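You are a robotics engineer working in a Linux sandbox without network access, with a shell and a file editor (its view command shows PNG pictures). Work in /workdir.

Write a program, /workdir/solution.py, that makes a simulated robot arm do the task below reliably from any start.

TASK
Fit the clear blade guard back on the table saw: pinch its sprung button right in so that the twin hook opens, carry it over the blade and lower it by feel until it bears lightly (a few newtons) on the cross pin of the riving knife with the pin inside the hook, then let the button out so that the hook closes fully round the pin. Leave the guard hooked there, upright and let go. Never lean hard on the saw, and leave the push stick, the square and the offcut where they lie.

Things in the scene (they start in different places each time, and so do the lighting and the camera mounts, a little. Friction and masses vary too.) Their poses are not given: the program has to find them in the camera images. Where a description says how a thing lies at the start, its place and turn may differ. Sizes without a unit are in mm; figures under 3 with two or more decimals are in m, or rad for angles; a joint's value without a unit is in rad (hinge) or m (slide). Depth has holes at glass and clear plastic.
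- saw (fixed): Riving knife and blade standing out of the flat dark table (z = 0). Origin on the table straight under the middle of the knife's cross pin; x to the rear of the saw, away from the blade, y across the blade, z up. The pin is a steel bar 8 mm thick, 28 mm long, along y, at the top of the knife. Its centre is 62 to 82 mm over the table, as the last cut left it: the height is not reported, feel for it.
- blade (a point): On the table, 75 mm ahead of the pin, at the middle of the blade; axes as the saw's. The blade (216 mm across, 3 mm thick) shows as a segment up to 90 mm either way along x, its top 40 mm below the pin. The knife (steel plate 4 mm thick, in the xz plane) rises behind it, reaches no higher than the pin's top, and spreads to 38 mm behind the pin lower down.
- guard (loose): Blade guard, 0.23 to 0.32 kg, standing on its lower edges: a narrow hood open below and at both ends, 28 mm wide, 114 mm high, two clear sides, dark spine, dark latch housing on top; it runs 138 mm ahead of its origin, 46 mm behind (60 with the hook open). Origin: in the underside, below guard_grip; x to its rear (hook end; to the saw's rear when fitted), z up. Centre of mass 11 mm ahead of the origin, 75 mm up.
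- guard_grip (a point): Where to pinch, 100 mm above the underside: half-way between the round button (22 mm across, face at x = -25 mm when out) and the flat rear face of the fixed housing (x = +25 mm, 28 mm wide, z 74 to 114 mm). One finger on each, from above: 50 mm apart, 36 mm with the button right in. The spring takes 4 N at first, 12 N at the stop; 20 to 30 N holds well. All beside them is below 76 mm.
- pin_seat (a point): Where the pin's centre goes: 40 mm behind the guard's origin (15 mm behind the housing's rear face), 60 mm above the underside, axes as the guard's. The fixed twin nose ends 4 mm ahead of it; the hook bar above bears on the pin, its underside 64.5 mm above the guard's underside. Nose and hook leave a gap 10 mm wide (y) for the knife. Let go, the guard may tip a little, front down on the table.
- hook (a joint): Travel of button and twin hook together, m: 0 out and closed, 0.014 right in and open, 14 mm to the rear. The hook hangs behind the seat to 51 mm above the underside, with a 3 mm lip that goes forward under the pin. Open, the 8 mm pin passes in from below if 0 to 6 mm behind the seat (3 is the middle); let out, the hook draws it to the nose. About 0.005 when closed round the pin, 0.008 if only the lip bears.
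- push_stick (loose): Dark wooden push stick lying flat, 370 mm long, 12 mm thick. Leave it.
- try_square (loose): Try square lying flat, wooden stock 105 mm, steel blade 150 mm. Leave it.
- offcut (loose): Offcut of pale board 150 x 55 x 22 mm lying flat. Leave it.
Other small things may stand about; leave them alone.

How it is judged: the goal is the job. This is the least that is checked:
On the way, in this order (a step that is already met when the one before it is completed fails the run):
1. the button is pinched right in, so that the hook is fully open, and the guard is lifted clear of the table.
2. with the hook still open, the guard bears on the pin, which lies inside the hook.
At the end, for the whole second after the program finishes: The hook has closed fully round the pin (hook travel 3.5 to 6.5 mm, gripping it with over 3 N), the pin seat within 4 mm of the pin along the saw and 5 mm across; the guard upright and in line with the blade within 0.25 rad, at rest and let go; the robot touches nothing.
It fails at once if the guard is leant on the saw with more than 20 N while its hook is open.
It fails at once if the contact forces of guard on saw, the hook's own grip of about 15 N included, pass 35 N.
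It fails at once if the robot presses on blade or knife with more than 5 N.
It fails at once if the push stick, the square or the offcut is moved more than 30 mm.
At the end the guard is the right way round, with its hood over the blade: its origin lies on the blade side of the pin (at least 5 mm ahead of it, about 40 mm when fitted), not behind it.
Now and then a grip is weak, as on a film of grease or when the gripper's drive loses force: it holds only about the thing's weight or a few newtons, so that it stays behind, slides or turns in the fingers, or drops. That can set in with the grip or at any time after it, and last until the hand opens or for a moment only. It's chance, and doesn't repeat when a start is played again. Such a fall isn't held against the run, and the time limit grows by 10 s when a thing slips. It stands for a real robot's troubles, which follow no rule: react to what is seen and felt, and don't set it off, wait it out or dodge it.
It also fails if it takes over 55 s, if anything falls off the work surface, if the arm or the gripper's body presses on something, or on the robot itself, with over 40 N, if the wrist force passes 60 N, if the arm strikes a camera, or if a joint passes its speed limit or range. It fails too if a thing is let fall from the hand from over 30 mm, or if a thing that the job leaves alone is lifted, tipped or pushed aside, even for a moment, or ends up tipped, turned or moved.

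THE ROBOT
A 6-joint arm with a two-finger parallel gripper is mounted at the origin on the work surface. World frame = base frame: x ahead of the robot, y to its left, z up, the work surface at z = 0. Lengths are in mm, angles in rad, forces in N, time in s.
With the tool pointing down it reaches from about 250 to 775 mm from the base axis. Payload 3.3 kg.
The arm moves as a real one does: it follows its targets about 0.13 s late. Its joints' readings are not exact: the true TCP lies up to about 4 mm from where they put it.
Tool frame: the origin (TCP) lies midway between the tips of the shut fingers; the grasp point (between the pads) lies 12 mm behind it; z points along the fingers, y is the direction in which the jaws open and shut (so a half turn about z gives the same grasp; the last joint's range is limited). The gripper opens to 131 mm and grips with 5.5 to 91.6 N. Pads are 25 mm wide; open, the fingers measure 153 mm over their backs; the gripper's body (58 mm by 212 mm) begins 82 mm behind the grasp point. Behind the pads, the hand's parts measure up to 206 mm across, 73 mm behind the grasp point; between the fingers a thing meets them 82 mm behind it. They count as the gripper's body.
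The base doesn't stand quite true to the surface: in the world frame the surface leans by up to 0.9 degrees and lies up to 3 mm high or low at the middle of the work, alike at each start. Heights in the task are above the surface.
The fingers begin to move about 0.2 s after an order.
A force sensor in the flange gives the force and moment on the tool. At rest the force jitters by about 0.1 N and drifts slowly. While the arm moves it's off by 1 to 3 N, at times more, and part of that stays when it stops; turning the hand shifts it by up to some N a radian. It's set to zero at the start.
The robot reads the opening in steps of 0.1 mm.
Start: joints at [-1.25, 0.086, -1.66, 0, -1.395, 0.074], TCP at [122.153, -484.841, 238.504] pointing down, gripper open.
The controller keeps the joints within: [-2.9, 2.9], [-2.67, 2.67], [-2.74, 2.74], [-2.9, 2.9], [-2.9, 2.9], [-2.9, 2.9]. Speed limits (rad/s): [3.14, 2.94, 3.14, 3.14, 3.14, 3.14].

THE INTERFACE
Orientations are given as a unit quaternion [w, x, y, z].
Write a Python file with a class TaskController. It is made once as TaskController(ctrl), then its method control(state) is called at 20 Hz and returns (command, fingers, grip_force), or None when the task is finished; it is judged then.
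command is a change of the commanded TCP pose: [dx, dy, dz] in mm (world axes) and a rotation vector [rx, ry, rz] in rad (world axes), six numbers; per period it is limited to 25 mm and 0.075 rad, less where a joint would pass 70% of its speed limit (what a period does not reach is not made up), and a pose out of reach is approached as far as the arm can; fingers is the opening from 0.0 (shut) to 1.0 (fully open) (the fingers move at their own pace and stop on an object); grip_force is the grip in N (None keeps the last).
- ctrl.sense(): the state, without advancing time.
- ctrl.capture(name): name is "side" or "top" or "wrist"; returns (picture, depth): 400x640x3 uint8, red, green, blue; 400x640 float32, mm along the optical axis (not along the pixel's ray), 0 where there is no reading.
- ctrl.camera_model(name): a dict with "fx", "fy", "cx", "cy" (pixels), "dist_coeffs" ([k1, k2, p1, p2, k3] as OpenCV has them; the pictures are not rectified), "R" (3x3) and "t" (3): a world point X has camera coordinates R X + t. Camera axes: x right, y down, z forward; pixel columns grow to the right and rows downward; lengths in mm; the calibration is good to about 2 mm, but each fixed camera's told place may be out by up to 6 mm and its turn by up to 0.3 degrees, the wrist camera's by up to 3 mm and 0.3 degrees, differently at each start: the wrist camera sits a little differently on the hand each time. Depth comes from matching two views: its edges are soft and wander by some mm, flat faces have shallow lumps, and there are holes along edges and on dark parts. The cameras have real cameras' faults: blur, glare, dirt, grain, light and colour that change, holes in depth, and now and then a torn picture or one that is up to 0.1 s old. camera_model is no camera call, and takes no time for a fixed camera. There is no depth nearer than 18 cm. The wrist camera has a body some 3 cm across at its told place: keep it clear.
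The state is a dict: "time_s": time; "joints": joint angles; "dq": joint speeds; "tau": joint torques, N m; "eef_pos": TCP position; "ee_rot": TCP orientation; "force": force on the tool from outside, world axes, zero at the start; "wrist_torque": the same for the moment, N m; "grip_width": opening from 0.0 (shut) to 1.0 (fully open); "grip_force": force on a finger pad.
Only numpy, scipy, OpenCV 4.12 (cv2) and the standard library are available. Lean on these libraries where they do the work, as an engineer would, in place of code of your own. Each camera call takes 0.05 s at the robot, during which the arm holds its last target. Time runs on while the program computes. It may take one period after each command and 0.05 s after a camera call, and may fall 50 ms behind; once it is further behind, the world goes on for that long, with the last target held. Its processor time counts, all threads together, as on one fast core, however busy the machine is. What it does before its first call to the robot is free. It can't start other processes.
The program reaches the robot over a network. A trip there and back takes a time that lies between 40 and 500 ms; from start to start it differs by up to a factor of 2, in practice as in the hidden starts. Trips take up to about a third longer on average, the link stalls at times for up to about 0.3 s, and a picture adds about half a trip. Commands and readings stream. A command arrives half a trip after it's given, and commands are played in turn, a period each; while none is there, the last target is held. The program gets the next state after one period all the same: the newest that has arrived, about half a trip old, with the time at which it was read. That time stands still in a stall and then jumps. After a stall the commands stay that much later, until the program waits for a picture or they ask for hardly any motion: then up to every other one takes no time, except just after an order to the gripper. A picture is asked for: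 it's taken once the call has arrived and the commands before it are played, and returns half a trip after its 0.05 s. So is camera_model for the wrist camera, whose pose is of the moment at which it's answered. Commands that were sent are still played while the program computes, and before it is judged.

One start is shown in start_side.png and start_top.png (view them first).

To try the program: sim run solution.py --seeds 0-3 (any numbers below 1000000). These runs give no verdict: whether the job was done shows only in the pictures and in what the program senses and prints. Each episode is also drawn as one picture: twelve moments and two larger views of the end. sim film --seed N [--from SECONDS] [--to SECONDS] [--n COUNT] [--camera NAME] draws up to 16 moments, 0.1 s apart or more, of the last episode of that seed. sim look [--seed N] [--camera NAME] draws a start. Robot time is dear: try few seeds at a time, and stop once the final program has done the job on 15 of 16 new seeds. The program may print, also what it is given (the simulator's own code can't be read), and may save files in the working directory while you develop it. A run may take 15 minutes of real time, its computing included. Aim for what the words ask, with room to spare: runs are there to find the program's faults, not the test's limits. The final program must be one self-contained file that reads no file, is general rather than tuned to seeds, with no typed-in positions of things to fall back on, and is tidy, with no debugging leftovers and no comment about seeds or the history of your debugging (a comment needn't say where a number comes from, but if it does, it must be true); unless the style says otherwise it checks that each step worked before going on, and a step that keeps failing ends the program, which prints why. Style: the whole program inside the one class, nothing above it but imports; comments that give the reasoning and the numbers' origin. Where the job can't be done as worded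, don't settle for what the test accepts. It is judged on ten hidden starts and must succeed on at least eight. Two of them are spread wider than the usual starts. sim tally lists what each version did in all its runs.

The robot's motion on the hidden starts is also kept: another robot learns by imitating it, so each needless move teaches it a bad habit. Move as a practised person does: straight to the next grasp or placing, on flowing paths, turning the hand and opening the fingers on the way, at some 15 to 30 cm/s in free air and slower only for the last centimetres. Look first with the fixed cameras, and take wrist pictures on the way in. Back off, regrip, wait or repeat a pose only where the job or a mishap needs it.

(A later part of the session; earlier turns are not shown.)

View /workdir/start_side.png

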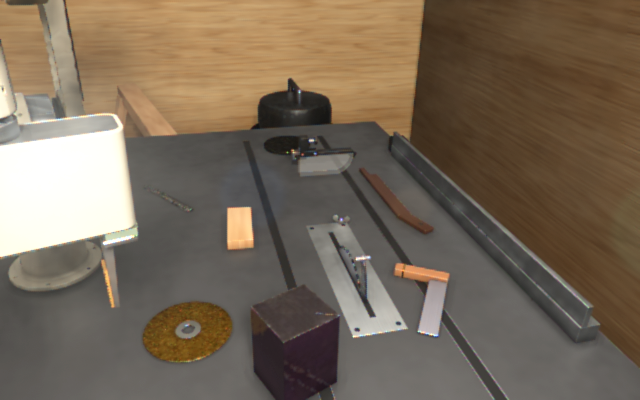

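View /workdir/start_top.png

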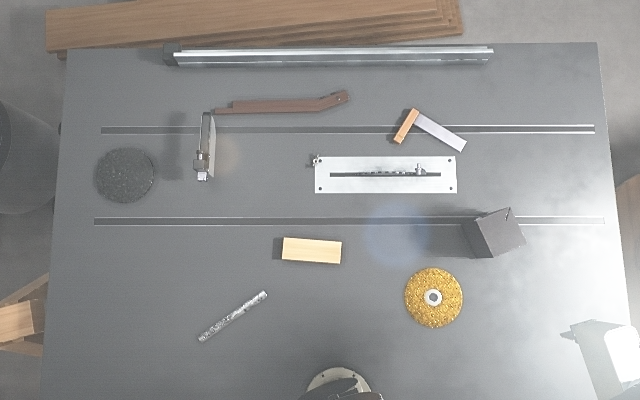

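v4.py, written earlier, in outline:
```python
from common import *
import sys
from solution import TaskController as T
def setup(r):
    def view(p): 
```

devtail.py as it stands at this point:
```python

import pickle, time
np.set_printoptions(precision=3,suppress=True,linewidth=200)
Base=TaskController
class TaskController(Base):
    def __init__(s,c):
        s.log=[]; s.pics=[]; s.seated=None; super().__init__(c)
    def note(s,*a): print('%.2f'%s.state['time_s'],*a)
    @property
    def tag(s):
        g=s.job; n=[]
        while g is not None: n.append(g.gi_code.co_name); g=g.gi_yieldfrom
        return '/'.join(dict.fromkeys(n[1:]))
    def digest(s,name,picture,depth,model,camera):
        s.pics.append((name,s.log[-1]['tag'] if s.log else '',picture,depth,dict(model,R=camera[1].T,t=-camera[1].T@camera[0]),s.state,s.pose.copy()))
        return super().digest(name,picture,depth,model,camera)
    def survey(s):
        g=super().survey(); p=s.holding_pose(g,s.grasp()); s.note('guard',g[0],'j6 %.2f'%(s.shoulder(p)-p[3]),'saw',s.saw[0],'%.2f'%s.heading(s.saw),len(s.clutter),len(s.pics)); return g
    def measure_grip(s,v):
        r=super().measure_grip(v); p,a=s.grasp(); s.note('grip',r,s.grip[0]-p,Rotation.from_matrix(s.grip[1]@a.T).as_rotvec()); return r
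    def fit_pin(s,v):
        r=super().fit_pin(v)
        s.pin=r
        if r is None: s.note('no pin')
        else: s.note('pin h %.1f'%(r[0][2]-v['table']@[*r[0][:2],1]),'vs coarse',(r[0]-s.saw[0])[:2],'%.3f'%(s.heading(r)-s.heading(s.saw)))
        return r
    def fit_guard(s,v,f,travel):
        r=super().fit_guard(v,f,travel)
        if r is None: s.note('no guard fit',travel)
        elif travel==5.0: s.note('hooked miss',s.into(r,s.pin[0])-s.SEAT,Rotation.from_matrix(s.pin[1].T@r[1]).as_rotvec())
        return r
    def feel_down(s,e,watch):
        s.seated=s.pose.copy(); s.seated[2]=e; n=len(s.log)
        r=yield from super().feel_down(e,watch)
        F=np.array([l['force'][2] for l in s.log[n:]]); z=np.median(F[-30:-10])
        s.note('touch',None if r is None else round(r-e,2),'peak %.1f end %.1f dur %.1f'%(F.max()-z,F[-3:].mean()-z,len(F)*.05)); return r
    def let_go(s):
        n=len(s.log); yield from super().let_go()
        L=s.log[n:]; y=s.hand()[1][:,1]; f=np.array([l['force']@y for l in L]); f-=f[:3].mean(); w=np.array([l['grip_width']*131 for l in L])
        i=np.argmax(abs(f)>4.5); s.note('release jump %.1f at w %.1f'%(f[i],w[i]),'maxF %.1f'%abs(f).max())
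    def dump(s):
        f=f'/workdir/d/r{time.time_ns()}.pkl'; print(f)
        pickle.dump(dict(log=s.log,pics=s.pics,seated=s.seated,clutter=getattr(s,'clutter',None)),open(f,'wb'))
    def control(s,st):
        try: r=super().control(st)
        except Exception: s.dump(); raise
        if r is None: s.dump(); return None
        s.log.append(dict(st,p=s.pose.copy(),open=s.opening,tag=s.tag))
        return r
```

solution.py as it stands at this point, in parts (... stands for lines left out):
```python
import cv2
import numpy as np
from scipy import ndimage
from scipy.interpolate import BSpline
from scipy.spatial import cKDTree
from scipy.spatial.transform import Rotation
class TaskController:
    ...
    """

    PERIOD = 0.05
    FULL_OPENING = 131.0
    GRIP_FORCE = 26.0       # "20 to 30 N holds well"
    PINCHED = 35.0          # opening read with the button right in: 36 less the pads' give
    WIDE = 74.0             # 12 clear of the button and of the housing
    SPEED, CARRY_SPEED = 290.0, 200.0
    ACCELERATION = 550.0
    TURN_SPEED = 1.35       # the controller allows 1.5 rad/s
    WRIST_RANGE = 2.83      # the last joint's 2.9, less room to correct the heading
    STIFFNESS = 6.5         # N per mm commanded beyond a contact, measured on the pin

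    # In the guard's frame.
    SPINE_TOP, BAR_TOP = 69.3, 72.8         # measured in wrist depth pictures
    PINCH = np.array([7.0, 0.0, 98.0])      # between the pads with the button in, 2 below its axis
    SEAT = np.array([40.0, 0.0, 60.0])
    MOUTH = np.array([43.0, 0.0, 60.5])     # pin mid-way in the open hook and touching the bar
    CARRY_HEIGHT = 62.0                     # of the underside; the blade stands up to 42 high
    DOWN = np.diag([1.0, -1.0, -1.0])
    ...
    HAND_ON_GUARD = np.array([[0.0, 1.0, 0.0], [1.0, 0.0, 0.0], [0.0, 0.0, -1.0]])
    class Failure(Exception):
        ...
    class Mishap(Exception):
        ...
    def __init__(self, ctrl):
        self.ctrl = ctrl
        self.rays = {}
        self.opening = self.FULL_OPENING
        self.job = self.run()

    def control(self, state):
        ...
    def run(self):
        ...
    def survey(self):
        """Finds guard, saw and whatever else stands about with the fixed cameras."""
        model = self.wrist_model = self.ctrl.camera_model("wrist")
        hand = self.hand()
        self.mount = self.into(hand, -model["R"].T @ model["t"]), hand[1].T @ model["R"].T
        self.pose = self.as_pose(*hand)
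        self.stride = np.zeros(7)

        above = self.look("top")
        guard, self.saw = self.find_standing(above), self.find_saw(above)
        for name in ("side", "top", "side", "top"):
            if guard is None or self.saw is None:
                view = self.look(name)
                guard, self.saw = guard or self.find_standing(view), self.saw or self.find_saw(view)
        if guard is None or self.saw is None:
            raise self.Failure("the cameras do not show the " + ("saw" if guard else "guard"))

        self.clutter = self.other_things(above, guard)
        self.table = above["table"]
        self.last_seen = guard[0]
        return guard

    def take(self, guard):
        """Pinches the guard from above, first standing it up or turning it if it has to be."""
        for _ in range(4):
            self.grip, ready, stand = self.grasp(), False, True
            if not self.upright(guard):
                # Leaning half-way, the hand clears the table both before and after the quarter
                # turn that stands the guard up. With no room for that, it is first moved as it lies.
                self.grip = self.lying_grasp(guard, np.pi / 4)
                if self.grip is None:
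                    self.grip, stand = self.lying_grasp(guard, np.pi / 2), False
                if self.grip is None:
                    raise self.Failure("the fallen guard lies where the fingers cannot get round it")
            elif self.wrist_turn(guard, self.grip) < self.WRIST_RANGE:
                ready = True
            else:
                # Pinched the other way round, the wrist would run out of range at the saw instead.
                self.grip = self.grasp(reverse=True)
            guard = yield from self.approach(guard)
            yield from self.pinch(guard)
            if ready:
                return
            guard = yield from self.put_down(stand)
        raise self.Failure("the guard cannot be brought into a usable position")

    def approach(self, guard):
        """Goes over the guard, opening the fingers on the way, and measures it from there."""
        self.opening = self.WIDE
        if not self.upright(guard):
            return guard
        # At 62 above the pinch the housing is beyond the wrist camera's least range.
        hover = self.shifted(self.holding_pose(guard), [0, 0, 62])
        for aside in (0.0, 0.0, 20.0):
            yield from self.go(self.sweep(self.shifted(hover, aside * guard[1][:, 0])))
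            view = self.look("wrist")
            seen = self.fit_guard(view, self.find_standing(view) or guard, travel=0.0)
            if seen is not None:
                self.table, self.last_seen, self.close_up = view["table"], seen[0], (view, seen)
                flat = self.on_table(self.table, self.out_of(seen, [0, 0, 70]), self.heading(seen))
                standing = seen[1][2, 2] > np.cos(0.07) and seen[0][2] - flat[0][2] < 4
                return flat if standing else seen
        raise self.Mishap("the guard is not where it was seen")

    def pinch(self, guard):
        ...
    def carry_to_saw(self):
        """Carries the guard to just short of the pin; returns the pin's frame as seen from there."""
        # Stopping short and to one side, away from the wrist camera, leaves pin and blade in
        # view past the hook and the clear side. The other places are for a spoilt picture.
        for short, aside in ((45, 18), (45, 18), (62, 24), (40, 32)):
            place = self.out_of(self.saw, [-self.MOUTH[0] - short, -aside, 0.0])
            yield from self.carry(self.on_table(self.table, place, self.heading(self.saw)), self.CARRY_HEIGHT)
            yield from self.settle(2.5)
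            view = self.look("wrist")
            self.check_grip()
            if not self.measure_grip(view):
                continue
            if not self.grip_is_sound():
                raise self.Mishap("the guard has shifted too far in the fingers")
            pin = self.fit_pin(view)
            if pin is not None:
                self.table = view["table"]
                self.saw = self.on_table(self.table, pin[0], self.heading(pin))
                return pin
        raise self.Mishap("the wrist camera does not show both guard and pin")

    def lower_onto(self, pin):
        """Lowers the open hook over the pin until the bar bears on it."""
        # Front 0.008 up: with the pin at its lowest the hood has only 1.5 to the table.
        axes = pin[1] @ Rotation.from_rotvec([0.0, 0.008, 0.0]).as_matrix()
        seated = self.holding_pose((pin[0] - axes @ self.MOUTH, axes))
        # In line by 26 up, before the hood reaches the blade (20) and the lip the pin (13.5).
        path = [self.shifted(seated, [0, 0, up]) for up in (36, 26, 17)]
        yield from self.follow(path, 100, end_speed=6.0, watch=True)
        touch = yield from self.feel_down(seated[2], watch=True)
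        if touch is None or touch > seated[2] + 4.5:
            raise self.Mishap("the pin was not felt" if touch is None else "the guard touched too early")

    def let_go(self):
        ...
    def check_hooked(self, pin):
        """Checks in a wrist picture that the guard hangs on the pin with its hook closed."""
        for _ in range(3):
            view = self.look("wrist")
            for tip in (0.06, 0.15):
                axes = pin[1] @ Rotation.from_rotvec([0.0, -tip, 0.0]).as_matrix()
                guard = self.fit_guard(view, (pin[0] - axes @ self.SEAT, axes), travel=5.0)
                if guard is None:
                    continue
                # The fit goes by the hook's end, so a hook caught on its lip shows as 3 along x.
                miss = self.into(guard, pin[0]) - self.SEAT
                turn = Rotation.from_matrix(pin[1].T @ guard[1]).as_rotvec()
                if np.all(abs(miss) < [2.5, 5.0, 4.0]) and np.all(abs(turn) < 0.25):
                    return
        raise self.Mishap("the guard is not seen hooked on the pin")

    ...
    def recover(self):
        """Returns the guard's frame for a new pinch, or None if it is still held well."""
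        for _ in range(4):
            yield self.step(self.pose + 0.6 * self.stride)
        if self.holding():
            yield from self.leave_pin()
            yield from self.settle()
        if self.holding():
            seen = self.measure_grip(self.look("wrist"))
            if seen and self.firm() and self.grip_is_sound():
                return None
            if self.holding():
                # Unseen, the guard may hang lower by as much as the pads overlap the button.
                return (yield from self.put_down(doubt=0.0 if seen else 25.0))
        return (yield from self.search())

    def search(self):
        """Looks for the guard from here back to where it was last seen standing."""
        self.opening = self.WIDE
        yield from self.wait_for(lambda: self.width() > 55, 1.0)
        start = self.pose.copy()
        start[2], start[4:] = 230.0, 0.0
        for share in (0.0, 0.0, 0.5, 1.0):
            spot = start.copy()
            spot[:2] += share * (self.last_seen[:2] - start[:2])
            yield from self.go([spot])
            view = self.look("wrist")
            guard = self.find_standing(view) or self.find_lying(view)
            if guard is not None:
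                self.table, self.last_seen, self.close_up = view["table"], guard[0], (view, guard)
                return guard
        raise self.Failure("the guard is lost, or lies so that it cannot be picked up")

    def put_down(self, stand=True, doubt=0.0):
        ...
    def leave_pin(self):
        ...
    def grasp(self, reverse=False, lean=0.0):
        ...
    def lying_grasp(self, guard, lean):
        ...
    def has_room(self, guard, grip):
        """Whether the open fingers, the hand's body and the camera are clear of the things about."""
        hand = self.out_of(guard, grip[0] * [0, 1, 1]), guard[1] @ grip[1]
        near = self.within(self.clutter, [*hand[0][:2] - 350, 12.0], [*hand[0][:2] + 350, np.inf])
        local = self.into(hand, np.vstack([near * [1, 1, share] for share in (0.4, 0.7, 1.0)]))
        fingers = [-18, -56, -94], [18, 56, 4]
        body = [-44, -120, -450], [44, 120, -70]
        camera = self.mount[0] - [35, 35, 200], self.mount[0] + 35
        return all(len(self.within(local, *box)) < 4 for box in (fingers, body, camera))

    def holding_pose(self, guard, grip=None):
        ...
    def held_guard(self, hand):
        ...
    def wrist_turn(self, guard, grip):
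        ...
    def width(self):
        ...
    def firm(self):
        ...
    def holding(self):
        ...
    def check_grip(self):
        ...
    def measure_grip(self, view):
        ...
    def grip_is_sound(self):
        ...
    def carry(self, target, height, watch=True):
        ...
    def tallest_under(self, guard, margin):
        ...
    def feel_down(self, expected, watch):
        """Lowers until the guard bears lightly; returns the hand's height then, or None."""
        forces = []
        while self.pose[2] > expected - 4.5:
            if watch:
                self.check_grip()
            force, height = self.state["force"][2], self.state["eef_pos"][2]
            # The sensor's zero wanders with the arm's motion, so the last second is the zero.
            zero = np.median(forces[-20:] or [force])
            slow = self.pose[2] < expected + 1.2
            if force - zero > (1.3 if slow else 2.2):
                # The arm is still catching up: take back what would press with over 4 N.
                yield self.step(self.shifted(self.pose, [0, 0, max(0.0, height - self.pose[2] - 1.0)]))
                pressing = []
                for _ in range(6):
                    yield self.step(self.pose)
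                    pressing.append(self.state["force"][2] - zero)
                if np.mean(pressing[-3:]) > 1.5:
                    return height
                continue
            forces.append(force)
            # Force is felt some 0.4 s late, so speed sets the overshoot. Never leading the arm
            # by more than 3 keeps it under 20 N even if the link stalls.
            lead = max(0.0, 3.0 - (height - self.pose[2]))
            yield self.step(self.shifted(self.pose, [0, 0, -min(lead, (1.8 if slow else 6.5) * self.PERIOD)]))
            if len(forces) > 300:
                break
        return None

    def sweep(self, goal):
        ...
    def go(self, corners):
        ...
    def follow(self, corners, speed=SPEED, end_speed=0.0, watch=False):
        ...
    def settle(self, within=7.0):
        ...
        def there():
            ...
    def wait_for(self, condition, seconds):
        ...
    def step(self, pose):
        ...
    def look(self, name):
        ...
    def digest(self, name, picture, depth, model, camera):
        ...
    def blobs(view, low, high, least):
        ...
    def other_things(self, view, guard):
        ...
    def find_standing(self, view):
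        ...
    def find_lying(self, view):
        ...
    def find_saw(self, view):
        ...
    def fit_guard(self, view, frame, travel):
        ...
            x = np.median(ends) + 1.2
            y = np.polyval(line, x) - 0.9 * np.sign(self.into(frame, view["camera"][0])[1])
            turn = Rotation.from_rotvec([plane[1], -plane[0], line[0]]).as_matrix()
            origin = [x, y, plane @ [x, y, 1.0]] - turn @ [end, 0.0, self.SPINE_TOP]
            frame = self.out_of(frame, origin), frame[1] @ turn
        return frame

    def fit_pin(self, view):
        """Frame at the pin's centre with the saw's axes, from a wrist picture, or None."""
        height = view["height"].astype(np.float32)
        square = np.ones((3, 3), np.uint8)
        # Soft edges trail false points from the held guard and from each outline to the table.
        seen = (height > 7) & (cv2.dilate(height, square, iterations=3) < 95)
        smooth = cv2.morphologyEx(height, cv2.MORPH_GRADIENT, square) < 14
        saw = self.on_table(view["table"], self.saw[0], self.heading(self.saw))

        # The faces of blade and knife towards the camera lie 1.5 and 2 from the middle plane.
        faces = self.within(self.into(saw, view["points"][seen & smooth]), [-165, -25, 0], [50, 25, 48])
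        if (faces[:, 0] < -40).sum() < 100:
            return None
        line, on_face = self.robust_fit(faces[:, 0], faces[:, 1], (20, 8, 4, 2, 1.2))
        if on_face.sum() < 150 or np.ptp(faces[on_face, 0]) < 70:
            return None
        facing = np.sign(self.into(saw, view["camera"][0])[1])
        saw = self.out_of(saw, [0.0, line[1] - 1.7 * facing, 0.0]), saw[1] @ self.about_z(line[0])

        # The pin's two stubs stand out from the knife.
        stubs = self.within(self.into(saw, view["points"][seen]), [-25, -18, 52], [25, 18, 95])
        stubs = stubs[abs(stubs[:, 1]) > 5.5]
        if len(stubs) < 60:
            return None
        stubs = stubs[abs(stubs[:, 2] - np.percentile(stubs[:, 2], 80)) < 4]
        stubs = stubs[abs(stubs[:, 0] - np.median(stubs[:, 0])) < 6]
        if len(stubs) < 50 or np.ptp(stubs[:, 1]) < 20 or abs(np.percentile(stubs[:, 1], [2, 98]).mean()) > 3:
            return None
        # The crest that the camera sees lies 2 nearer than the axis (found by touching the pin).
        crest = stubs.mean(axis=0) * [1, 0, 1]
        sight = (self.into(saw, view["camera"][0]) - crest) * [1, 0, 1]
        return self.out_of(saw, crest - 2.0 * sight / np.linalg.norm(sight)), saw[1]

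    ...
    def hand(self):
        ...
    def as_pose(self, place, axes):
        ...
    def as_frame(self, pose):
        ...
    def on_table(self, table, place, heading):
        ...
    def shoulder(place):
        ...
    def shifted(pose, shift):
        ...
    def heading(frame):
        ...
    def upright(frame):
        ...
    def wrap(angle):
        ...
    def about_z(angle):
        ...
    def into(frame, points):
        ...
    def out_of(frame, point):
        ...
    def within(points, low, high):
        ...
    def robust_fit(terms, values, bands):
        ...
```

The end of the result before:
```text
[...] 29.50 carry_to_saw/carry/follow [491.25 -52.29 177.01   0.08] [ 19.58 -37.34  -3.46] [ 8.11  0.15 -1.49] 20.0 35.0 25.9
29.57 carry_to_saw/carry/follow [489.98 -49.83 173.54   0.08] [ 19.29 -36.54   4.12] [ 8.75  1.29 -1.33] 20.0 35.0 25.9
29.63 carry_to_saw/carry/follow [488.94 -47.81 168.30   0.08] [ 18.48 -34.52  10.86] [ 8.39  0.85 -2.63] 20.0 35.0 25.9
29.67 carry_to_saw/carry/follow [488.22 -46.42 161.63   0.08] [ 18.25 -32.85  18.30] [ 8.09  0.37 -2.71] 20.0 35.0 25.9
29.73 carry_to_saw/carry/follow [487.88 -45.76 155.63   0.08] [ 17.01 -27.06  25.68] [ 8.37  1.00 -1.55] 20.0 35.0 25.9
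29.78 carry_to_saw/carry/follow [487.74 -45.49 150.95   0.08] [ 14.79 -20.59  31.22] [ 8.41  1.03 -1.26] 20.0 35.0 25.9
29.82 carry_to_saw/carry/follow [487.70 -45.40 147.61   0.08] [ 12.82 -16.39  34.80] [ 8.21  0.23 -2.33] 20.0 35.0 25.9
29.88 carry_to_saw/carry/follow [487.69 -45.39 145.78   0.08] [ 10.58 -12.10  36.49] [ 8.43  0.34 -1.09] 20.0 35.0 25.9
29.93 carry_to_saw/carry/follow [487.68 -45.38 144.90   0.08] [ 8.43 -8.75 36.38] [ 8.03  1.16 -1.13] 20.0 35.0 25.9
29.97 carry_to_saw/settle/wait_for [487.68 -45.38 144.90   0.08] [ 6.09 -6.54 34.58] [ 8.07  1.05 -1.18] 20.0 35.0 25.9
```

```bash
cd /workdir; cat > v7.py <<'E'
from v4 import *
for r in runs('r')[1:]:
    t,view=setup(r)
    for p in r['pics']:
      if 'approach' in p[1]:
        v=view(p); a=t.find_standing(v); g=t.fit_guard(v,a,0.)
        L=t.within(t.into(g,v['points'][v['height']>90]),[-14,-9,110],[40,9,120])
        print(len(L),np.percentile(L[:,0],[2,98]),np.median(L[:,0]).round(2),np.median(L[:,2]).round(1),Rot.from_matrix(g[1]).as_euler('xyz')[:2])
E
python3 v7.py
```

```text
1090 [ 1.26 24.04] 12.62 113.6 [-0.01 -0.  ]
1080 [ 0.59 23.31] 12.29 113.6 [-0.  0.]
1188 [ 1.28 24.74] 13.11 113.6 [-0.01  0.01]
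1097 [ 0.99 23.42] 12.17 113.6 [ 0. -0.]
1141 [ 0.95 23.3 ] 12.11 113.6 [0.01 0.  ]
1135 [ 1.3  23.85] 12.66 113.7 [-0.01 -0.  ]
1103 [ 1.57 24.06] 12.86 113.6 [-0.01  0.01]
1163 [ 1.   23.48] 12.23 113.6 [-0. -0.]
1049 [ 1.03 23.43] 12.79 113.5 [0.01 0.01]
1064 [ 0.98 23.44] 12.1 113.7 [0.   0.01]
1115 [ 1.53 24.14] 12.8 113.5 [ 0.   -0.01]
1111 [ 1.1  23.82] 12.54 113.7 [ 0. -0.]
1041 [ 0.78 23.18] 12.17 113.8 [ 0.01 -0.  ]
1106 [ 1.54 23.6 ] 12.83 113.6 [0. 0.]
1162 [ 0.93 23.55] 12.39 113.7 [ 0. -0.]
1133 [ 0.93 23.51] 12.25 113.6 [0. 0.]
1126 [ 1.43 24.21] 12.83 113.7 [-0.    0.01]
1082 [ 0.79 23.76] 12.4 113.6 [0.   0.01]
1155 [ 0.94 23.56] 12.19 113.6 [-0.01  0.  ]
1091 [ 1.01 23.1 ] 12.28 113.6 [-0.    0.01]
1064 [ 0.98 23.44] 12.1 113.7 [0.   0.01]
1163 [ 1.   23.48] 12.23 113.6 [-0. -0.]
1103 [ 1.57 24.06] 12.86 113.6 [-0.01  0.01]
1079 [ 1.86 24.08] 13.18 113.6 [0.01 0.01]
1127 [ 0.5  23.22] 11.89 113.7 [-0.01  0.01]
1123 [ 0.9 23.7] 12.38 113.6 [-0.    0.01]
1079 [ 1.35 23.45] 12.67 113.5 [-0.    0.01]
1068 [ 0.93 23.46] 12.12 113.7 [0.   0.01]
1083 [-3.15 19.67] 8.65 113.6 [ 0.   -0.15]
1121 [ 0.66 23.18] 11.97 113.7 [-0.01  0.01]
1081 [ 0.94 22.84] 12.0 113.6 [-0.01  0.01]
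```

```bash
cd /workdir; cat > v8.py <<'E'
from v4 import *
for r in runs('r')[1:]:
    t,view=setup(r); p=r['pics'][-1]
    if 'let_go' not in p[1]: continue
    v=view(p); a=t.find_standing(v)
    g=None if a is None else t.fit_guard(v,a,5.)
    if g is None: print('none',a is None); continue
    L=t.within(t.into(g,v['points'][v['height']>90]),[-14,-9,110],[40,9,120])
    print(len(L),'travel %.1f'%(17.4-np.median(L[:,0])),np.percentile(L[:,0],[2,98]),Rot.from_matrix(g[1]).as_euler('xyz')[:2])
E
python3 v8.py
```

```text
1142 travel 3.9 [ 1.03 25.11] [ 0.01 -0.1 ]
1127 travel 4.1 [ 0.83 24.77] [-0.  -0.1]
1163 travel 4.1 [-0.14 25.14] [ 0.01 -0.05]
1056 travel 3.9 [ 0.69 24.08] [-0.01 -0.02]
1126 travel 4.8 [ 0.91 23.74] [ 0.   -0.01]
none False
1172 travel 3.5 [ 0.51 25.53] [-0.   -0.12]
1132 travel 4.1 [ 0.91 24.54] [-0.01 -0.05]
1133 travel 4.2 [ 0.36 24.88] [ 0.01 -0.09]
none False
1119 travel 4.4 [ 0.71 24.15] [ 0.02 -0.03]
1106 travel 3.6 [ 0.85 24.94] [ 0.   -0.06]
1158 travel 4.3 [ 0.33 24.69] [ 0.01 -0.11]
1152 travel 5.0 [ 0.93 23.7 ] [ 0.01 -0.02]
1114 travel 4.6 [ 1.13 24.02] [ 0.   -0.05]
1157 travel 3.6 [ 0.34 25.11] [ 0.   -0.12]
1161 travel 4.3 [ 0.94 24.78] [ 0.   -0.09]
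1141 travel 4.1 [ 0.25 24.78] [ 0.01 -0.12]
1131 travel 4.1 [ 0.95 24.64] [ 0.   -0.14]
none False
1113 travel 4.3 [ 0.96 24.37] [-0.   -0.11]
```

```bash
cd /workdir; python3 - <<'E'
s=open('solution.py').read()
def rep(a,b):
    global s
    assert s.count(a)==1,a
    s=s.replace(a,b)
def between(a,b,new):
    global s
    i=s.index(a); j=s.index(b,i); s=s[:i]+new+s[j:]
between("            seen = self.fit_guard(view, self.find_standing",'        raise self.Mishap("the guard is not where','''            seen, travel = self.fit_loose_guard(view, self.find_standing(view) or guard, travel=0.0)
            if seen is None:
                continue
            self.table, self.last_seen, self.close_up = view["table"], seen[0], (view, seen)
            if travel > 2.5:
                # It hangs on the pin: pinching 2 further forward eases the nose off it.
                return seen[0] - 2.0 * seen[1][:, 0] * [1, 1, 0], seen[1]
            flat = self.on_table(self.table, self.out_of(seen, [0, 0, 70]), self.heading(seen))
            return flat if seen[1][2, 2] > np.cos(0.07) and seen[0][2] - flat[0][2] < 4 else seen
''')
between('''            view = self.look("wrist")
            for tip in''','        raise self.Mishap("the guard is not seen hooked','''            guard, travel = self.fit_loose_guard(self.look("wrist"), (self.out_of(pin, -self.SEAT), pin[1]), 5.0)
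            if guard is None:
                continue
            miss = self.into(guard, pin[0]) - self.SEAT
            turn = Rotation.from_matrix(pin[1].T @ guard[1]).as_rotvec()
            # Travel is 5 round the pin, 8 on the lip and 0 on nothing; the picture reads it to about 1.
            if 2.5 < travel < 6.5 and np.all(abs(miss) < [4, 5, 4]) and np.all(abs(turn) < 0.25):
                return
''')
rep('''    def fit_pin(self''','''    def fit_loose_guard(self, view, rough, travel):
        """Frame and hook travel of a guard that is not held, level or tipped about the pin seat."""
        for tip in (0.03, 0.14):
            axes = rough[1] @ Rotation.from_rotvec([0.0, -tip, 0.0]).as_matrix()
            guard = self.fit_guard(view, (self.out_of(rough, self.SEAT) - axes @ self.SEAT, axes), travel)
            if guard is not None:
                # That fit goes by the hook's end. The housing's top, 0 to 25 along, corrects it.
                lid = self.within(self.into(guard, view["points"][view["height"] > 90]), [-12, -9, 112], [37, 9, 116])
                shift = np.percentile(lid[:, 0], [10, 90]).mean() - 12.5 if len(lid) > 600 else 0.0
                return (self.out_of(guard, [shift, 0.0, 0.0]), guard[1]), travel - shift
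        return None, None

    def fit_pin(self''')
open('solution.py','w').write(s)
d=open('devtail.py').read()
d=d.replace("""        elif travel==5.0: s.note('hooked miss',s.into(r,s.pin[0])-s.SEAT,Rotation.from_matrix(s.pin[1].T@r[1]).as_rotvec())
        return r
""","""        return r
    def fit_loose_guard(s,v,f,travel):
        r,t=super().fit_loose_guard(v,f,travel)
        if r is not None and travel==5.0: s.note('hooked travel %.1f miss'%t,s.into(r,s.pin[0])-s.SEAT,Rotation.from_matrix(s.pin[1].T@r[1]).as_rotvec())
        return r,t
""")
open('devtail.py','w').write(d)
E
cat > v8.py <<'E'
from v4 import *
A=[];B=[]
for r in runs('r')[1:]:
    t,view=setup(r)
    for p in r['pics']:
      if 'approach' in p[1] or p is r['pics'][-1] and 'let_go' in p[1]:
        v=view(p); g,tr=t.fit_loose_guard(v,t.find_standing(v),0. if 'approach' in p[1] else 5.)
        (A if 'approach' in p[1] else B).append(np.nan if g is None else tr)
print(np.array(A));print(np.array(B))
E
python3 v8.py
cat solution.py devtail.py > fd.py; cat >> fd.py <<'E'
Dev=TaskController
class TaskController(Dev):
    j=0
    def check_hooked(s,pin):
        s.j+=1; super().check_hooked(pin)
        if s.j==1: raise s.Mishap('injected')
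E
sim run fd.py --seeds 8-8 | grep -v printed
```

```text
[-0.03  0.37 -0.58  0.12  0.44  0.07 -0.37  0.32  0.26  0.32 -0.56 -0.05  0.6   0.12  0.12 -0.01 -0.61  0.08  0.11  0.49  0.32  0.32 -0.37 -0.65  0.46 -0.11 -0.16  0.29  4.21  0.39  0.52]
[4.01 4.08 4.   4.27 5.11 3.78 3.47 4.04 4.15 4.1  4.3  3.9  4.42 4.81 4.54 3.91 4.52 4.19 4.41 3.94 4.63]
seed 8: ran (34.33 s, 0.12 s of it while the program computed)
  peaks (forces smoothed over 0.04 s; joint_speed as a share of its limit): {'wrist_N': 13.46, 'joint_speed': 0.38}
    0.36 guard [411.915 228.857   1.378] j6 1.60 saw [ 510.209 -125.499   -0.707] -1.49 12275 1
    8.96 grip True [ 0.658  0.079 -1.782] [ 0.008 -0.002  0.004]
    8.96 pin h 80.6 vs coarse [2.312 0.7  ] 0.003
    14.64 touch -0.38 peak 4.3 end 4.0 dur 4.8
    16.88 release jump -6.9 at w 40.1 maxF 7.7
    17.18 hooked travel 4.1 miss [-0.386  0.618  1.324] [-0.007 -0.149 -0.004]
    Mishap: injected
    24.66 grip True [ 0.631 -1.018  0.001] [0.    0.006 0.002]
    24.66 pin h 80.4 vs coarse [0.847 0.576] 0.002
    30.37 touch -0.72 peak 3.9 end 3.6 dur 4.8
    32.60 release jump -6.8 at w 41.1 maxF 7.2
    32.90 hooked travel 4.2 miss [-0.912  0.521  1.649] [ 0.004 -0.15  -0.004]
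    The guard is hooked on the pin.
    /workdir/d/r1799215468484575896.pkl
seed 8 drawn, picture: /workdir/pics/film_43_8.png
1 run
```

```bash
cd /workdir; python3 - <<'E'
s=open('solution.py').read()
def rep(a,b):
    global s
    assert s.count(a)==1,a
    s=s.replace(a,b)
rep('''        start = self.pose.copy()
        start[2], start[4:] = 230.0, 0.0
        for share in (0.0, 0.0, 0.5, 1.0):
            spot = start.copy()
            spot[:2] += share * (self.last_seen[:2] - start[:2])
            yield from self.go([spot])
''','''        start = self.pose
        # First from just above the guard's height, then from higher up for a wider view.
        for share, height in ((0.0, max(start[2], 145.0)), (0.0, 230.0), (0.5, 230.0), (1.0, 230.0)):
            place = start[:2] + share * (self.last_seen[:2] - start[:2])
            yield from self.go([np.r_[place, height, start[3], np.zeros(3)]])
''')
rep('''        self.rays = {}
        self.opening = self.FULL_OPENING
''','''        self.state = None
        self.opening = self.FULL_OPENING    # as commanded
        self.pose = None                    # as commanded
        self.stride = np.zeros(7)           # the last change of pose
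        self.grip = None                    # the hand's frame within the guard's
        self.wrist_model = None
        self.mount = None                   # the wrist camera's frame within the hand's
        self.rays = {}                      # per camera, each pixel's ray
        self.table = None                   # its plane: z = table @ (x, y, 1)
        self.saw = None
        self.clutter = None                 # points (x, y, height) to keep clear of
        self.last_seen = None               # where the guard last stood
        self.close_up = None                # the latest wrist view of the guard, with its frame
''')
rep('''        self.pose = self.as_pose(*hand)
        self.stride = np.zeros(7)
''','''        self.pose = self.as_pose(*hand)
''')
rep('''        for _ in range(4):
            yield self.step(self.pose + 0.6''','''        for _ in range(4):      # brake
            yield self.step(self.pose + 0.6''')
rep('''        while self.pose[2] > expected - 4.5:
''','''        for _ in range(300):
            if self.pose[2] < expected - 4.5:
                break
''')
rep('''            if len(forces) > 300:
                break
''','')
rep('''            if force - zero > (1.3 if slow else 2.2):
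''','''            # The reading's noise reaches about 0.7 N when creeping and 1.5 N just after braking.
            if force - zero > (1.3 if slow else 2.2):
''')
rep("take back what would press with over 4 N.","take back all but 1 of its lead, a few newtons.")
rep('''            # Force is felt some 0.4 s late, so speed sets the overshoot. Never leading the arm
            # by more than 3 keeps it under 20 N even if the link stalls.
''','''            # Force is felt some 0.4 s late and the arm gives about 6.5 N per mm (both measured),
            # so 1.8 mm/s ends at 4 to 5 N. Never leading the arm by more than 3 keeps the force
            # under 20 N even if the link stalls.
''')
rep('''    STIFFNESS = 6.5         # N per mm commanded beyond a contact, measured on the pin
''','')
rep("SPEED, CARRY_SPEED = 290.0, 200.0\n    ACCELERATION = 550.0","SPEED, CARRY_SPEED = 290.0, 200.0       # mm/s, with the hand empty and loaded\n    ACCELERATION = 550.0")
rep('''        if touch is None or touch''','''        # The picture tells the height to about 1; lip or nose would meet the pin 9 or more higher.
        if touch is None or touch''')
rep('''        fingers = [-18''','''        # The hand's given sizes and the camera's place, each with 5 to 20 to spare.
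        fingers = [-18''')
rep('''        if not self.upright(guard):
            tallest += 20
''','''        if not self.upright(guard):
            tallest += 20       # room for its edges to swing as it is stood up
''')
open('solution.py','w').write(s)
E
sed -n 1,470p solution.py; awk 'length>120' solution.py; python3 -m pyflakes solution.py
```

```text
import cv2
import numpy as np
from scipy import ndimage
from scipy.interpolate import BSpline
from scipy.spatial import cKDTree
from scipy.spatial.transform import Rotation


class TaskController:
    """Hooks the blade guard on the riving knife's pin. Lengths in mm, angles in rad.

    The fixed cameras find guard and saw to about a centimetre. A wrist picture on the way in
    places the pinch. A second one, just short of the saw, shows the held guard and the pin
    together, so the errors of camera mount and arm cancel. The height is then found by feel.
    Shapes are taken from depth, which the changing light hardly affects.

    The job is a generator that yields one arm command per period. A frame is (origin, 3x3 axes)
    in the world. A pose of the hand is (x, y, z, yaw, lean as a rotation vector), so that a path
    can turn the long way round where the last joint's range demands it.
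    """

    PERIOD = 0.05
    FULL_OPENING = 131.0
    GRIP_FORCE = 26.0       # "20 to 30 N holds well"
    PINCHED = 35.0          # opening read with the button right in: 36 less the pads' give
    WIDE = 74.0             # 12 clear of the button and of the housing
    SPEED, CARRY_SPEED = 290.0, 200.0       # mm/s, with the hand empty and loaded
    ACCELERATION = 550.0
    TURN_SPEED = 1.35       # the controller allows 1.5 rad/s
    WRIST_RANGE = 2.83      # the last joint's 2.9, less room to correct the heading

    # In the guard's frame.
    SPINE_TOP, BAR_TOP = 69.3, 72.8         # measured in wrist depth pictures
    PINCH = np.array([7.0, 0.0, 98.0])      # between the pads with the button in, 2 below its axis
    SEAT = np.array([40.0, 0.0, 60.0])
    MOUTH = np.array([43.0, 0.0, 60.5])     # pin mid-way in the open hook and touching the bar
    CARRY_HEIGHT = 62.0                     # of the underside; the blade stands up to 42 high

    DOWN = np.diag([1.0, -1.0, -1.0])
    # The hand's y points to the guard's rear: with the saw's rear to the robot's right, that
    # leaves the last joint in the middle of its range at the pin.
    HAND_ON_GUARD = np.array([[0.0, 1.0, 0.0], [1.0, 0.0, 0.0], [0.0, 0.0, -1.0]])

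    class Failure(Exception):
        """A step keeps failing: the program ends."""

    class Mishap(Exception):
        """A step went wrong: see where the guard is and go on from there."""

    def __init__(self, ctrl):
        self.ctrl = ctrl
        self.state = None
        self.opening = self.FULL_OPENING    # as commanded
        self.pose = None                    # as commanded
        self.stride = np.zeros(7)           # the last change of pose
        self.grip = None                    # the hand's frame within the guard's
        self.wrist_model = None
        self.mount = None                   # the wrist camera's frame within the hand's
        self.rays = {}                      # per camera, each pixel's ray
        self.table = None                   # its plane: z = table @ (x, y, 1)
        self.saw = None
        self.clutter = None                 # points (x, y, height) to keep clear of
        self.last_seen = None               # where the guard last stood
        self.close_up = None                # the latest wrist view of the guard, with its frame
        self.job = self.run()

    def control(self, state):
        self.state = state
        try:
            command = next(self.job)
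        except StopIteration:
            return None
        except self.Failure as why:
            print("Stopped:", why)
            return None
        return command, self.opening / self.FULL_OPENING, self.GRIP_FORCE

    # ------------------------------------------------------------------ the job

    def run(self):
        guard = self.survey()
        for _ in range(6):
            try:
                if guard is None:
                    guard = yield from self.recover()
                if guard is not None:
                    yield from self.take(guard)
                pin = yield from self.carry_to_saw()
                yield from self.lower_onto(pin)
                yield from self.let_go()
                self.check_hooked(pin)
                print("The guard is hooked on the pin.")
                return
            except self.Mishap as why:
                print("Mishap:", why)
                guard = None
        raise self.Failure("the guard is not fitted after six attempts")

    def survey(self):
        """Finds guard, saw and whatever else stands about with the fixed cameras."""
        model = self.wrist_model = self.ctrl.camera_model("wrist")
        hand = self.hand()
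        self.mount = self.into(hand, -model["R"].T @ model["t"]), hand[1].T @ model["R"].T
        self.pose = self.as_pose(*hand)

        above = self.look("top")
        guard, self.saw = self.find_standing(above), self.find_saw(above)
        for name in ("side", "top", "side", "top"):
            if guard is None or self.saw is None:
                view = self.look(name)
                guard, self.saw = guard or self.find_standing(view), self.saw or self.find_saw(view)
        if guard is None or self.saw is None:
            raise self.Failure("the cameras do not show the " + ("saw" if guard else "guard"))

        self.clutter = self.other_things(above, guard)
        self.table = above["table"]
        self.last_seen = guard[0]
        return guard

    def take(self, guard):
        """Pinches the guard from above, first standing it up or turning it if it has to be."""
        for _ in range(4):
            self.grip, ready, stand = self.grasp(), False, True
            if not self.upright(guard):
                # Leaning half-way, the hand clears the table both before and after the quarter
                # turn that stands the guard up. With no room for that, it is first moved as it lies.
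                self.grip = self.lying_grasp(guard, np.pi / 4)
                if self.grip is None:
                    self.grip, stand = self.lying_grasp(guard, np.pi / 2), False
                if self.grip is None:
                    raise self.Failure("the fallen guard lies where the fingers cannot get round it")
            elif self.wrist_turn(guard, self.grip) < self.WRIST_RANGE:
                ready = True
            else:
                # Pinched the other way round, the wrist would run out of range at the saw instead.
                self.grip = self.grasp(reverse=True)
            guard = yield from self.approach(guard)
            yield from self.pinch(guard)
            if ready:
                return
            guard = yield from self.put_down(stand)
        raise self.Failure("the guard cannot be brought into a usable position")

    def approach(self, guard):
        """Goes over the guard, opening the fingers on the way, and measures it from there."""
        self.opening = self.WIDE
        if not self.upright(guard):
            return guard
        # At 62 above the pinch the housing is beyond the wrist camera's least range.
        hover = self.shifted(self.holding_pose(guard), [0, 0, 62])
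        for aside in (0.0, 0.0, 20.0):
            yield from self.go(self.sweep(self.shifted(hover, aside * guard[1][:, 0])))
            view = self.look("wrist")
            seen, travel = self.fit_loose_guard(view, self.find_standing(view) or guard, travel=0.0)
            if seen is None:
                continue
            self.table, self.last_seen, self.close_up = view["table"], seen[0], (view, seen)
            if travel > 2.5:
                # It hangs on the pin: pinching 2 further forward eases the nose off it.
                return seen[0] - 2.0 * seen[1][:, 0] * [1, 1, 0], seen[1]
            flat = self.on_table(self.table, self.out_of(seen, [0, 0, 70]), self.heading(seen))
            return flat if seen[1][2, 2] > np.cos(0.07) and seen[0][2] - flat[0][2] < 4 else seen
        raise self.Mishap("the guard is not where it was seen")

    def pinch(self, guard):
        """Comes down round the latch and presses the button right in."""
        pinched = self.holding_pose(guard)
        around = self.shifted(pinched, -self.PINCH[0] * guard[1][:, 0])
        back = -self.as_frame(around)[1][:, 2]
        if not self.upright(guard):
            yield from self.go(self.sweep(self.shifted(around, 80 * back)))
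        yield from self.follow([self.shifted(around, 48 * back), self.shifted(around, 30 * back), around], 150)
        # The housing is to stay put, so the hand moves half as far as the button goes in.
        for opening in (66, 60, 54, 50, 47, 44, 41, 38, 35):
            self.opening = opening
            yield self.step(around + (pinched - around) * np.clip((50 - opening) / 15, 0, 1))
        self.opening = 20.0
        if not (yield from self.wait_for(lambda: self.firm() and self.state["grip_force"] > 18, 1.2)):
            yield from self.let_go()
            raise self.Mishap("the button did not go right in")

    def carry_to_saw(self):
        """Carries the guard to just short of the pin; returns the pin's frame as seen from there."""
        # Stopping short and to one side, away from the wrist camera, leaves pin and blade in
        # view past the hook and the clear side. The other places are for a spoilt picture.
        for short, aside in ((45, 18), (45, 18), (62, 24), (40, 32)):
            place = self.out_of(self.saw, [-self.MOUTH[0] - short, -aside, 0.0])
            yield from self.carry(self.on_table(self.table, place, self.heading(self.saw)), self.CARRY_HEIGHT)
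            yield from self.settle(2.5)
            view = self.look("wrist")
            self.check_grip()
            if not self.measure_grip(view):
                continue
            if not self.grip_is_sound():
                raise self.Mishap("the guard has shifted too far in the fingers")
            pin = self.fit_pin(view)
            if pin is not None:
                self.table = view["table"]
                self.saw = self.on_table(self.table, pin[0], self.heading(pin))
                return pin
        raise self.Mishap("the wrist camera does not show both guard and pin")

    def lower_onto(self, pin):
        """Lowers the open hook over the pin until the bar bears on it."""
        # Front 0.008 up: with the pin at its lowest the hood has only 1.5 to the table.
        axes = pin[1] @ Rotation.from_rotvec([0.0, 0.008, 0.0]).as_matrix()
        seated = self.holding_pose((pin[0] - axes @ self.MOUTH, axes))
        # In line by 26 up, before the hood reaches the blade (20) and the lip the pin (13.5).
        path = [self.shifted(seated, [0, 0, up]) for up in (36, 26, 17)]
        yield from self.follow(path, 100, end_speed=6.0, watch=True)
        touch = yield from self.feel_down(seated[2], watch=True)
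        # The picture tells the height to about 1; lip or nose would meet the pin 9 or more higher.
        if touch is None or touch > seated[2] + 4.5:
            raise self.Mishap("the pin was not felt" if touch is None else "the guard touched too early")

    def let_go(self):
        """Lets the button out and lifts the hand clear."""
        # Slowly while the hook closes; the front finger then eases the tipping guard down.
        for opening in np.r_[np.arange(self.PINCHED + 1, 52, 1.2), np.arange(52, 83, 3.0)]:
            self.opening = max(opening, self.opening)
            yield self.step(self.pose)
        if not (yield from self.wait_for(lambda: self.width() > 60, 1.5)):
            raise self.Failure("the fingers do not open")
        back = -self.as_frame(self.pose)[1][:, 2]
        yield from self.follow([self.shifted(self.pose, 62 * back)], 160)
        yield from self.settle()

    def check_hooked(self, pin):
        """Checks in a wrist picture that the guard hangs on the pin with its hook closed."""
        for _ in range(3):
            guard, travel = self.fit_loose_guard(self.look("wrist"), (self.out_of(pin, -self.SEAT), pin[1]), 5.0)
            if guard is None:
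                continue
            miss = self.into(guard, pin[0]) - self.SEAT
            turn = Rotation.from_matrix(pin[1].T @ guard[1]).as_rotvec()
            # Travel is 5 round the pin, 8 on the lip and 0 on nothing; the picture reads it to about 1.
            if 2.5 < travel < 6.5 and np.all(abs(miss) < [4, 5, 4]) and np.all(abs(turn) < 0.25):
                return
        raise self.Mishap("the guard is not seen hooked on the pin")

    # ------------------------------------------------------------------ mishaps

    def recover(self):
        """Returns the guard's frame for a new pinch, or None if it is still held well."""
        for _ in range(4):      # brake
            yield self.step(self.pose + 0.6 * self.stride)
        if self.holding():
            yield from self.leave_pin()
            yield from self.settle()
        if self.holding():
            seen = self.measure_grip(self.look("wrist"))
            if seen and self.firm() and self.grip_is_sound():
                return None
            if self.holding():
                # Unseen, the guard may hang lower by as much as the pads overlap the button.
                return (yield from self.put_down(doubt=0.0 if seen else 25.0))
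        return (yield from self.search())

    def search(self):
        """Looks for the guard from here back to where it was last seen standing."""
        self.opening = self.WIDE
        yield from self.wait_for(lambda: self.width() > 55, 1.0)
        start = self.pose
        # First from just above the guard's height, then from higher up for a wider view.
        for share, height in ((0.0, max(start[2], 145.0)), (0.0, 230.0), (0.5, 230.0), (1.0, 230.0)):
            place = start[:2] + share * (self.last_seen[:2] - start[:2])
            yield from self.go([np.r_[place, height, start[3], np.zeros(3)]])
            view = self.look("wrist")
            guard = self.find_standing(view) or self.find_lying(view)
            if guard is not None:
                self.table, self.last_seen, self.close_up = view["table"], guard[0], (view, guard)
                return guard
        raise self.Failure("the guard is lost, or lies so that it cannot be picked up")

    def put_down(self, stand=True, doubt=0.0):
        """Sets the held guard on the nearest free patch of table, standing or lying, and lets go."""
        # The latest wrist picture adds things too small for the top camera.
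        self.clutter = np.vstack([self.clutter, self.other_things(*self.close_up)[::3]])
        held = self.held_guard(self.as_frame(self.pose))
        # The nearest heading at which the usual pinch is well within the wrist's range.
        middle = self.shoulder(held[0]) - np.pi / 2
        heading = middle + np.clip(self.wrap(self.heading(held) - middle), -2.45, 2.45)
        roll = Rotation.from_rotvec([0.0 if stand else np.sign(held[1][2, 1]) * np.pi / 2, 0.0, 0.0])
        grid = np.mgrid[-300:301:25, -300:301:25].reshape(2, -1).T
        for place in held[0][:2] + grid[np.argsort(np.hypot(*grid.T))]:
            if place[0] < 250 or not 380 < np.hypot(*place) < 680:
                continue
            origin, axes = self.on_table(self.table, place, heading)
            spot = origin + [0.0, 0.0, 0.0 if stand else 14.0], axes @ roll.as_matrix()
            if (self.tallest_under(spot, 22) <= 0 and self.has_room(spot, self.grip)
                    and (stand or self.lying_grasp(spot, np.pi / 4))):
                break
        else:
            raise self.Failure("there is no free place for the guard")
        # A weak grip is the usual reason for being here, so only a lost guard interrupts.
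        yield from self.carry(spot, 8.0 + doubt, watch=False)
        if not self.holding():
            raise self.Mishap("the guard has dropped")
        self.last_seen = spot[0]
        if (yield from self.feel_down(self.holding_pose(spot)[2], watch=False)) is None:
            raise self.Mishap("the table was not felt")
        yield from self.let_go()
        return spot

    def leave_pin(self):
        """If the hook is over the pin, draws it off slowly: fast moves stray by a few mm."""
        guard = self.held_guard(self.as_frame(self.pose))
        mouth = self.into(self.saw, self.out_of(guard, self.MOUTH))
        if np.hypot(*mouth[:2]) < 20 and mouth[2] < 102:
            clear = self.shifted(self.pose, 22 * guard[1][:, 2])
            yield from self.follow([clear], 25)

    # ------------------------------------------------------------------ the grip

    def grasp(self, reverse=False, lean=0.0):
        """The hand's frame within the guard's; the TCP lies 12 beyond the grasp point."""
        axes = Rotation.from_euler("zx", [np.pi * reverse, lean]).as_matrix() @ self.HAND_ON_GUARD
        # A pad's corner reaches up to 17 down, while a lying guard's middle is only 14 high.
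        raised = [0.0, -6.5 * np.sign(lean), 2.0] if lean else 0.0
        return self.PINCH + raised + 12 * axes[:, 2], axes

    def lying_grasp(self, guard, lean):
        """The grasp from a lying guard's upper side that turns the wrist least, or None if hemmed in."""
        grips = [self.grasp(reverse, -np.sign(guard[1][2, 1]) * lean) for reverse in (False, True)]
        grips = [grip for grip in grips if self.wrist_turn(guard, grip) < 2.3 and self.has_room(guard, grip)]
        return min(grips, key=lambda grip: self.wrist_turn(guard, grip), default=None)

    def has_room(self, guard, grip):
        """Whether the open fingers, the hand's body and the camera are clear of the things about."""
        hand = self.out_of(guard, grip[0] * [0, 1, 1]), guard[1] @ grip[1]
        near = self.within(self.clutter, [*hand[0][:2] - 350, 12.0], [*hand[0][:2] + 350, np.inf])
        local = self.into(hand, np.vstack([near * [1, 1, share] for share in (0.4, 0.7, 1.0)]))
        # The hand's given sizes and the camera's place, each with 5 to 20 to spare.
        fingers = [-18, -56, -94], [18, 56, 4]
        body = [-44, -120, -450], [44, 120, -70]
        camera = self.mount[0] - [35, 35, 200], self.mount[0] + 35
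        return all(len(self.within(local, *box)) < 4 for box in (fingers, body, camera))

    def holding_pose(self, guard, grip=None):
        place, axes = grip or self.grip
        return self.as_pose(self.out_of(guard, place), guard[1] @ axes)

    def held_guard(self, hand):
        axes = hand[1] @ self.grip[1].T
        return hand[0] - axes @ self.grip[0], axes

    def wrist_turn(self, guard, grip):
        pose = self.holding_pose(guard, grip)
        return abs(self.shoulder(pose) - pose[3])

    def width(self):
        return self.state["grip_width"] * self.FULL_OPENING

    def firm(self):
        return abs(self.width() - self.PINCHED) < 1.5

    def holding(self):
        return self.opening < self.PINCHED and 30 < self.width() < 56

    def check_grip(self):
        if not self.firm():
            raise self.Mishap("the grip has let the button out" if self.holding() else "the guard has dropped")

    def measure_grip(self, view):
        """Updates where the guard sits in the hand; False if the picture does not show it."""
        hand = self.hand()
        travel = np.clip(14.0 + self.PINCHED - self.width(), 0.0, 14.0)
        # The housing stays against the rear pad, however far the button has come out.
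        self.grip = np.r_[travel / 2, self.grip[0][1:]], self.grip[1]
        guard = self.fit_guard(view, self.held_guard(hand), travel)
        if guard is not None:
            self.grip = self.into(guard, hand[0]), guard[1].T @ hand[1]
            self.close_up = view, guard
        return guard is not None

    def grip_is_sound(self):
        """Whether the pads still lie flat and cover half of the 22 wide button."""
        place, axes = self.grasp()
        turn = Rotation.from_matrix(self.grip[1] @ axes.T).as_rotvec()
        return np.all(abs(self.grip[0] - place) < [5, 10, 14]) and np.all(abs(turn) < [0.3, 0.08, 0.08])

    # ------------------------------------------------------------------ moving

    def carry(self, target, height, watch=True):
        """Takes the held guard to `height` above the frame `target`, over all that is in the way."""
        yield from self.leave_pin()
        goal = self.shifted(self.holding_pose(target), [0, 0, height])
        span = goal - self.pose
        guard = self.held_guard(self.as_frame(self.pose))
        if np.linalg.norm(span[:3]) < 1:
            return
        tallest = max(self.tallest_under(self.held_guard(self.as_frame(self.pose + share * span)), 15)
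                      for share in np.linspace(0, 1, 16))
        if not self.upright(guard):
            tallest += 20       # room for its edges to swing as it is stood up
        level = max(goal[2], goal[2] - height + tallest + 16, self.pose[2])
        # Straight up first, so that a guard which stays behind is not dragged over.
        corners = [self.pose + share * span for share in (0.0, 0.0, min(0.4, 45 / np.linalg.norm(span[:3])), 1.0)]
        for corner in corners:
            corner[2] = level
        corners[0][2] = 0.6 * level + 0.4 * self.pose[2]
        if level > goal[2] + 1:
            corners.append(goal)
        yield from self.follow(corners, self.CARRY_SPEED, watch=watch)

    def tallest_under(self, guard, margin):
        """How high the guard's underside must be to clear the things beneath it."""
        axes = self.about_z(self.heading(guard))
        along, across, height = self.into((guard[0] * [1, 1, 0], axes), self.clutter).T
        sideways = 57 * guard[1][:, 2] @ axes[:, 1]     # to the middle of a guard that leans or lies
        under = (abs(across - sideways) < 14 + abs(sideways) + margin) & (abs(along + 39) < 99 + margin)
        # Behind the clear sides, which end at 25, only the hook hangs, 51 higher.
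        return np.max((height - 51 * guard[1][2, 2] * (along > 25 + margin))[under], initial=0.0)

    def feel_down(self, expected, watch):
        """Lowers until the guard bears lightly; returns the hand's height then, or None."""
        forces = []
        for _ in range(300):
            if self.pose[2] < expected - 4.5:
                break
            if watch:
                self.check_grip()
            force, height = self.state["force"][2], self.state["eef_pos"][2]
            # The sensor's zero wanders with the arm's motion, so the last second is the zero.
            zero = np.median(forces[-20:] or [force])
            slow = self.pose[2] < expected + 1.2
            # The reading's noise reaches about 0.7 N when creeping and 1.5 N just after braking.
            if force - zero > (1.3 if slow else 2.2):
                # The arm is still catching up: take back all but 1 of its lead, a few newtons.
                yield self.step(self.shifted(self.pose, [0, 0, max(0.0, height - self.pose[2] - 1.0)]))
                pressing = []
                for _ in range(6):
                    yield self.step(self.pose)
                    pressing.append(self.state["force"][2] - zero)
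                if np.mean(pressing[-3:]) > 1.5:
                    return height
                continue
            forces.append(force)
            # Force is felt some 0.4 s late and the arm gives about 6.5 N per mm (both measured),
            # so 1.8 mm/s ends at 4 to 5 N. Never leading the arm by more than 3 keeps the force
            # under 20 N even if the link stalls.
            lead = max(0.0, 3.0 - (height - self.pose[2]))
            yield self.step(self.shifted(self.pose, [0, 0, -min(lead, (1.8 if slow else 6.5) * self.PERIOD)]))
        return None

    def sweep(self, goal):
        """Corners of a path for the empty hand: bowed round the base and staying high."""
        via = (goal + self.pose) / 2
        via[:2] *= max(1.0, min(np.hypot(*goal[:2]), np.hypot(*self.pose[:2])) / np.hypot(*via[:2]))
        via[2] = max(goal[2], self.pose[2])
        return [via, goal]

    def go(self, corners):
        if np.linalg.norm(corners[-1] - self.pose) > 0.01:
            yield from self.follow(corners)
            yield from self.settle()

    def follow(self, corners, speed=SPEED, end_speed=0.0, watch=False):
        """Moves along a spline that rounds the corners, within the speeds and the acceleration."""
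        corners = np.array([self.pose, *corners])
        degree = min(2, len(corners) - 1)
        knots = np.r_[np.zeros(degree), np.linspace(0, 1, len(corners) - degree + 1), np.ones(degree)]
        curve = BSpline(knots, corners, degree)(np.linspace(0, 1, 240))
        steps = np.diff(curve, axis=0)
        # Leaning turns the last joint as well, so its share adds to the yaw's.
        turning = abs(steps[:, 3]) + 1.4 * np.linalg.norm(steps[:, 4:], axis=1)
        length = np.maximum(np.linalg.norm(steps[:, :3], axis=1), turning * speed / self.TURN_SPEED) + 1e-6
        along = np.r_[0.0, np.cumsum(length)]
        bend = np.linalg.norm(np.diff(steps[:, :3] / length[:, None], axis=0), axis=1) / length[1:]
        limit = np.r_[0.0, np.minimum(speed ** 2, self.ACCELERATION / (bend + 1e-9)), end_speed ** 2]
```

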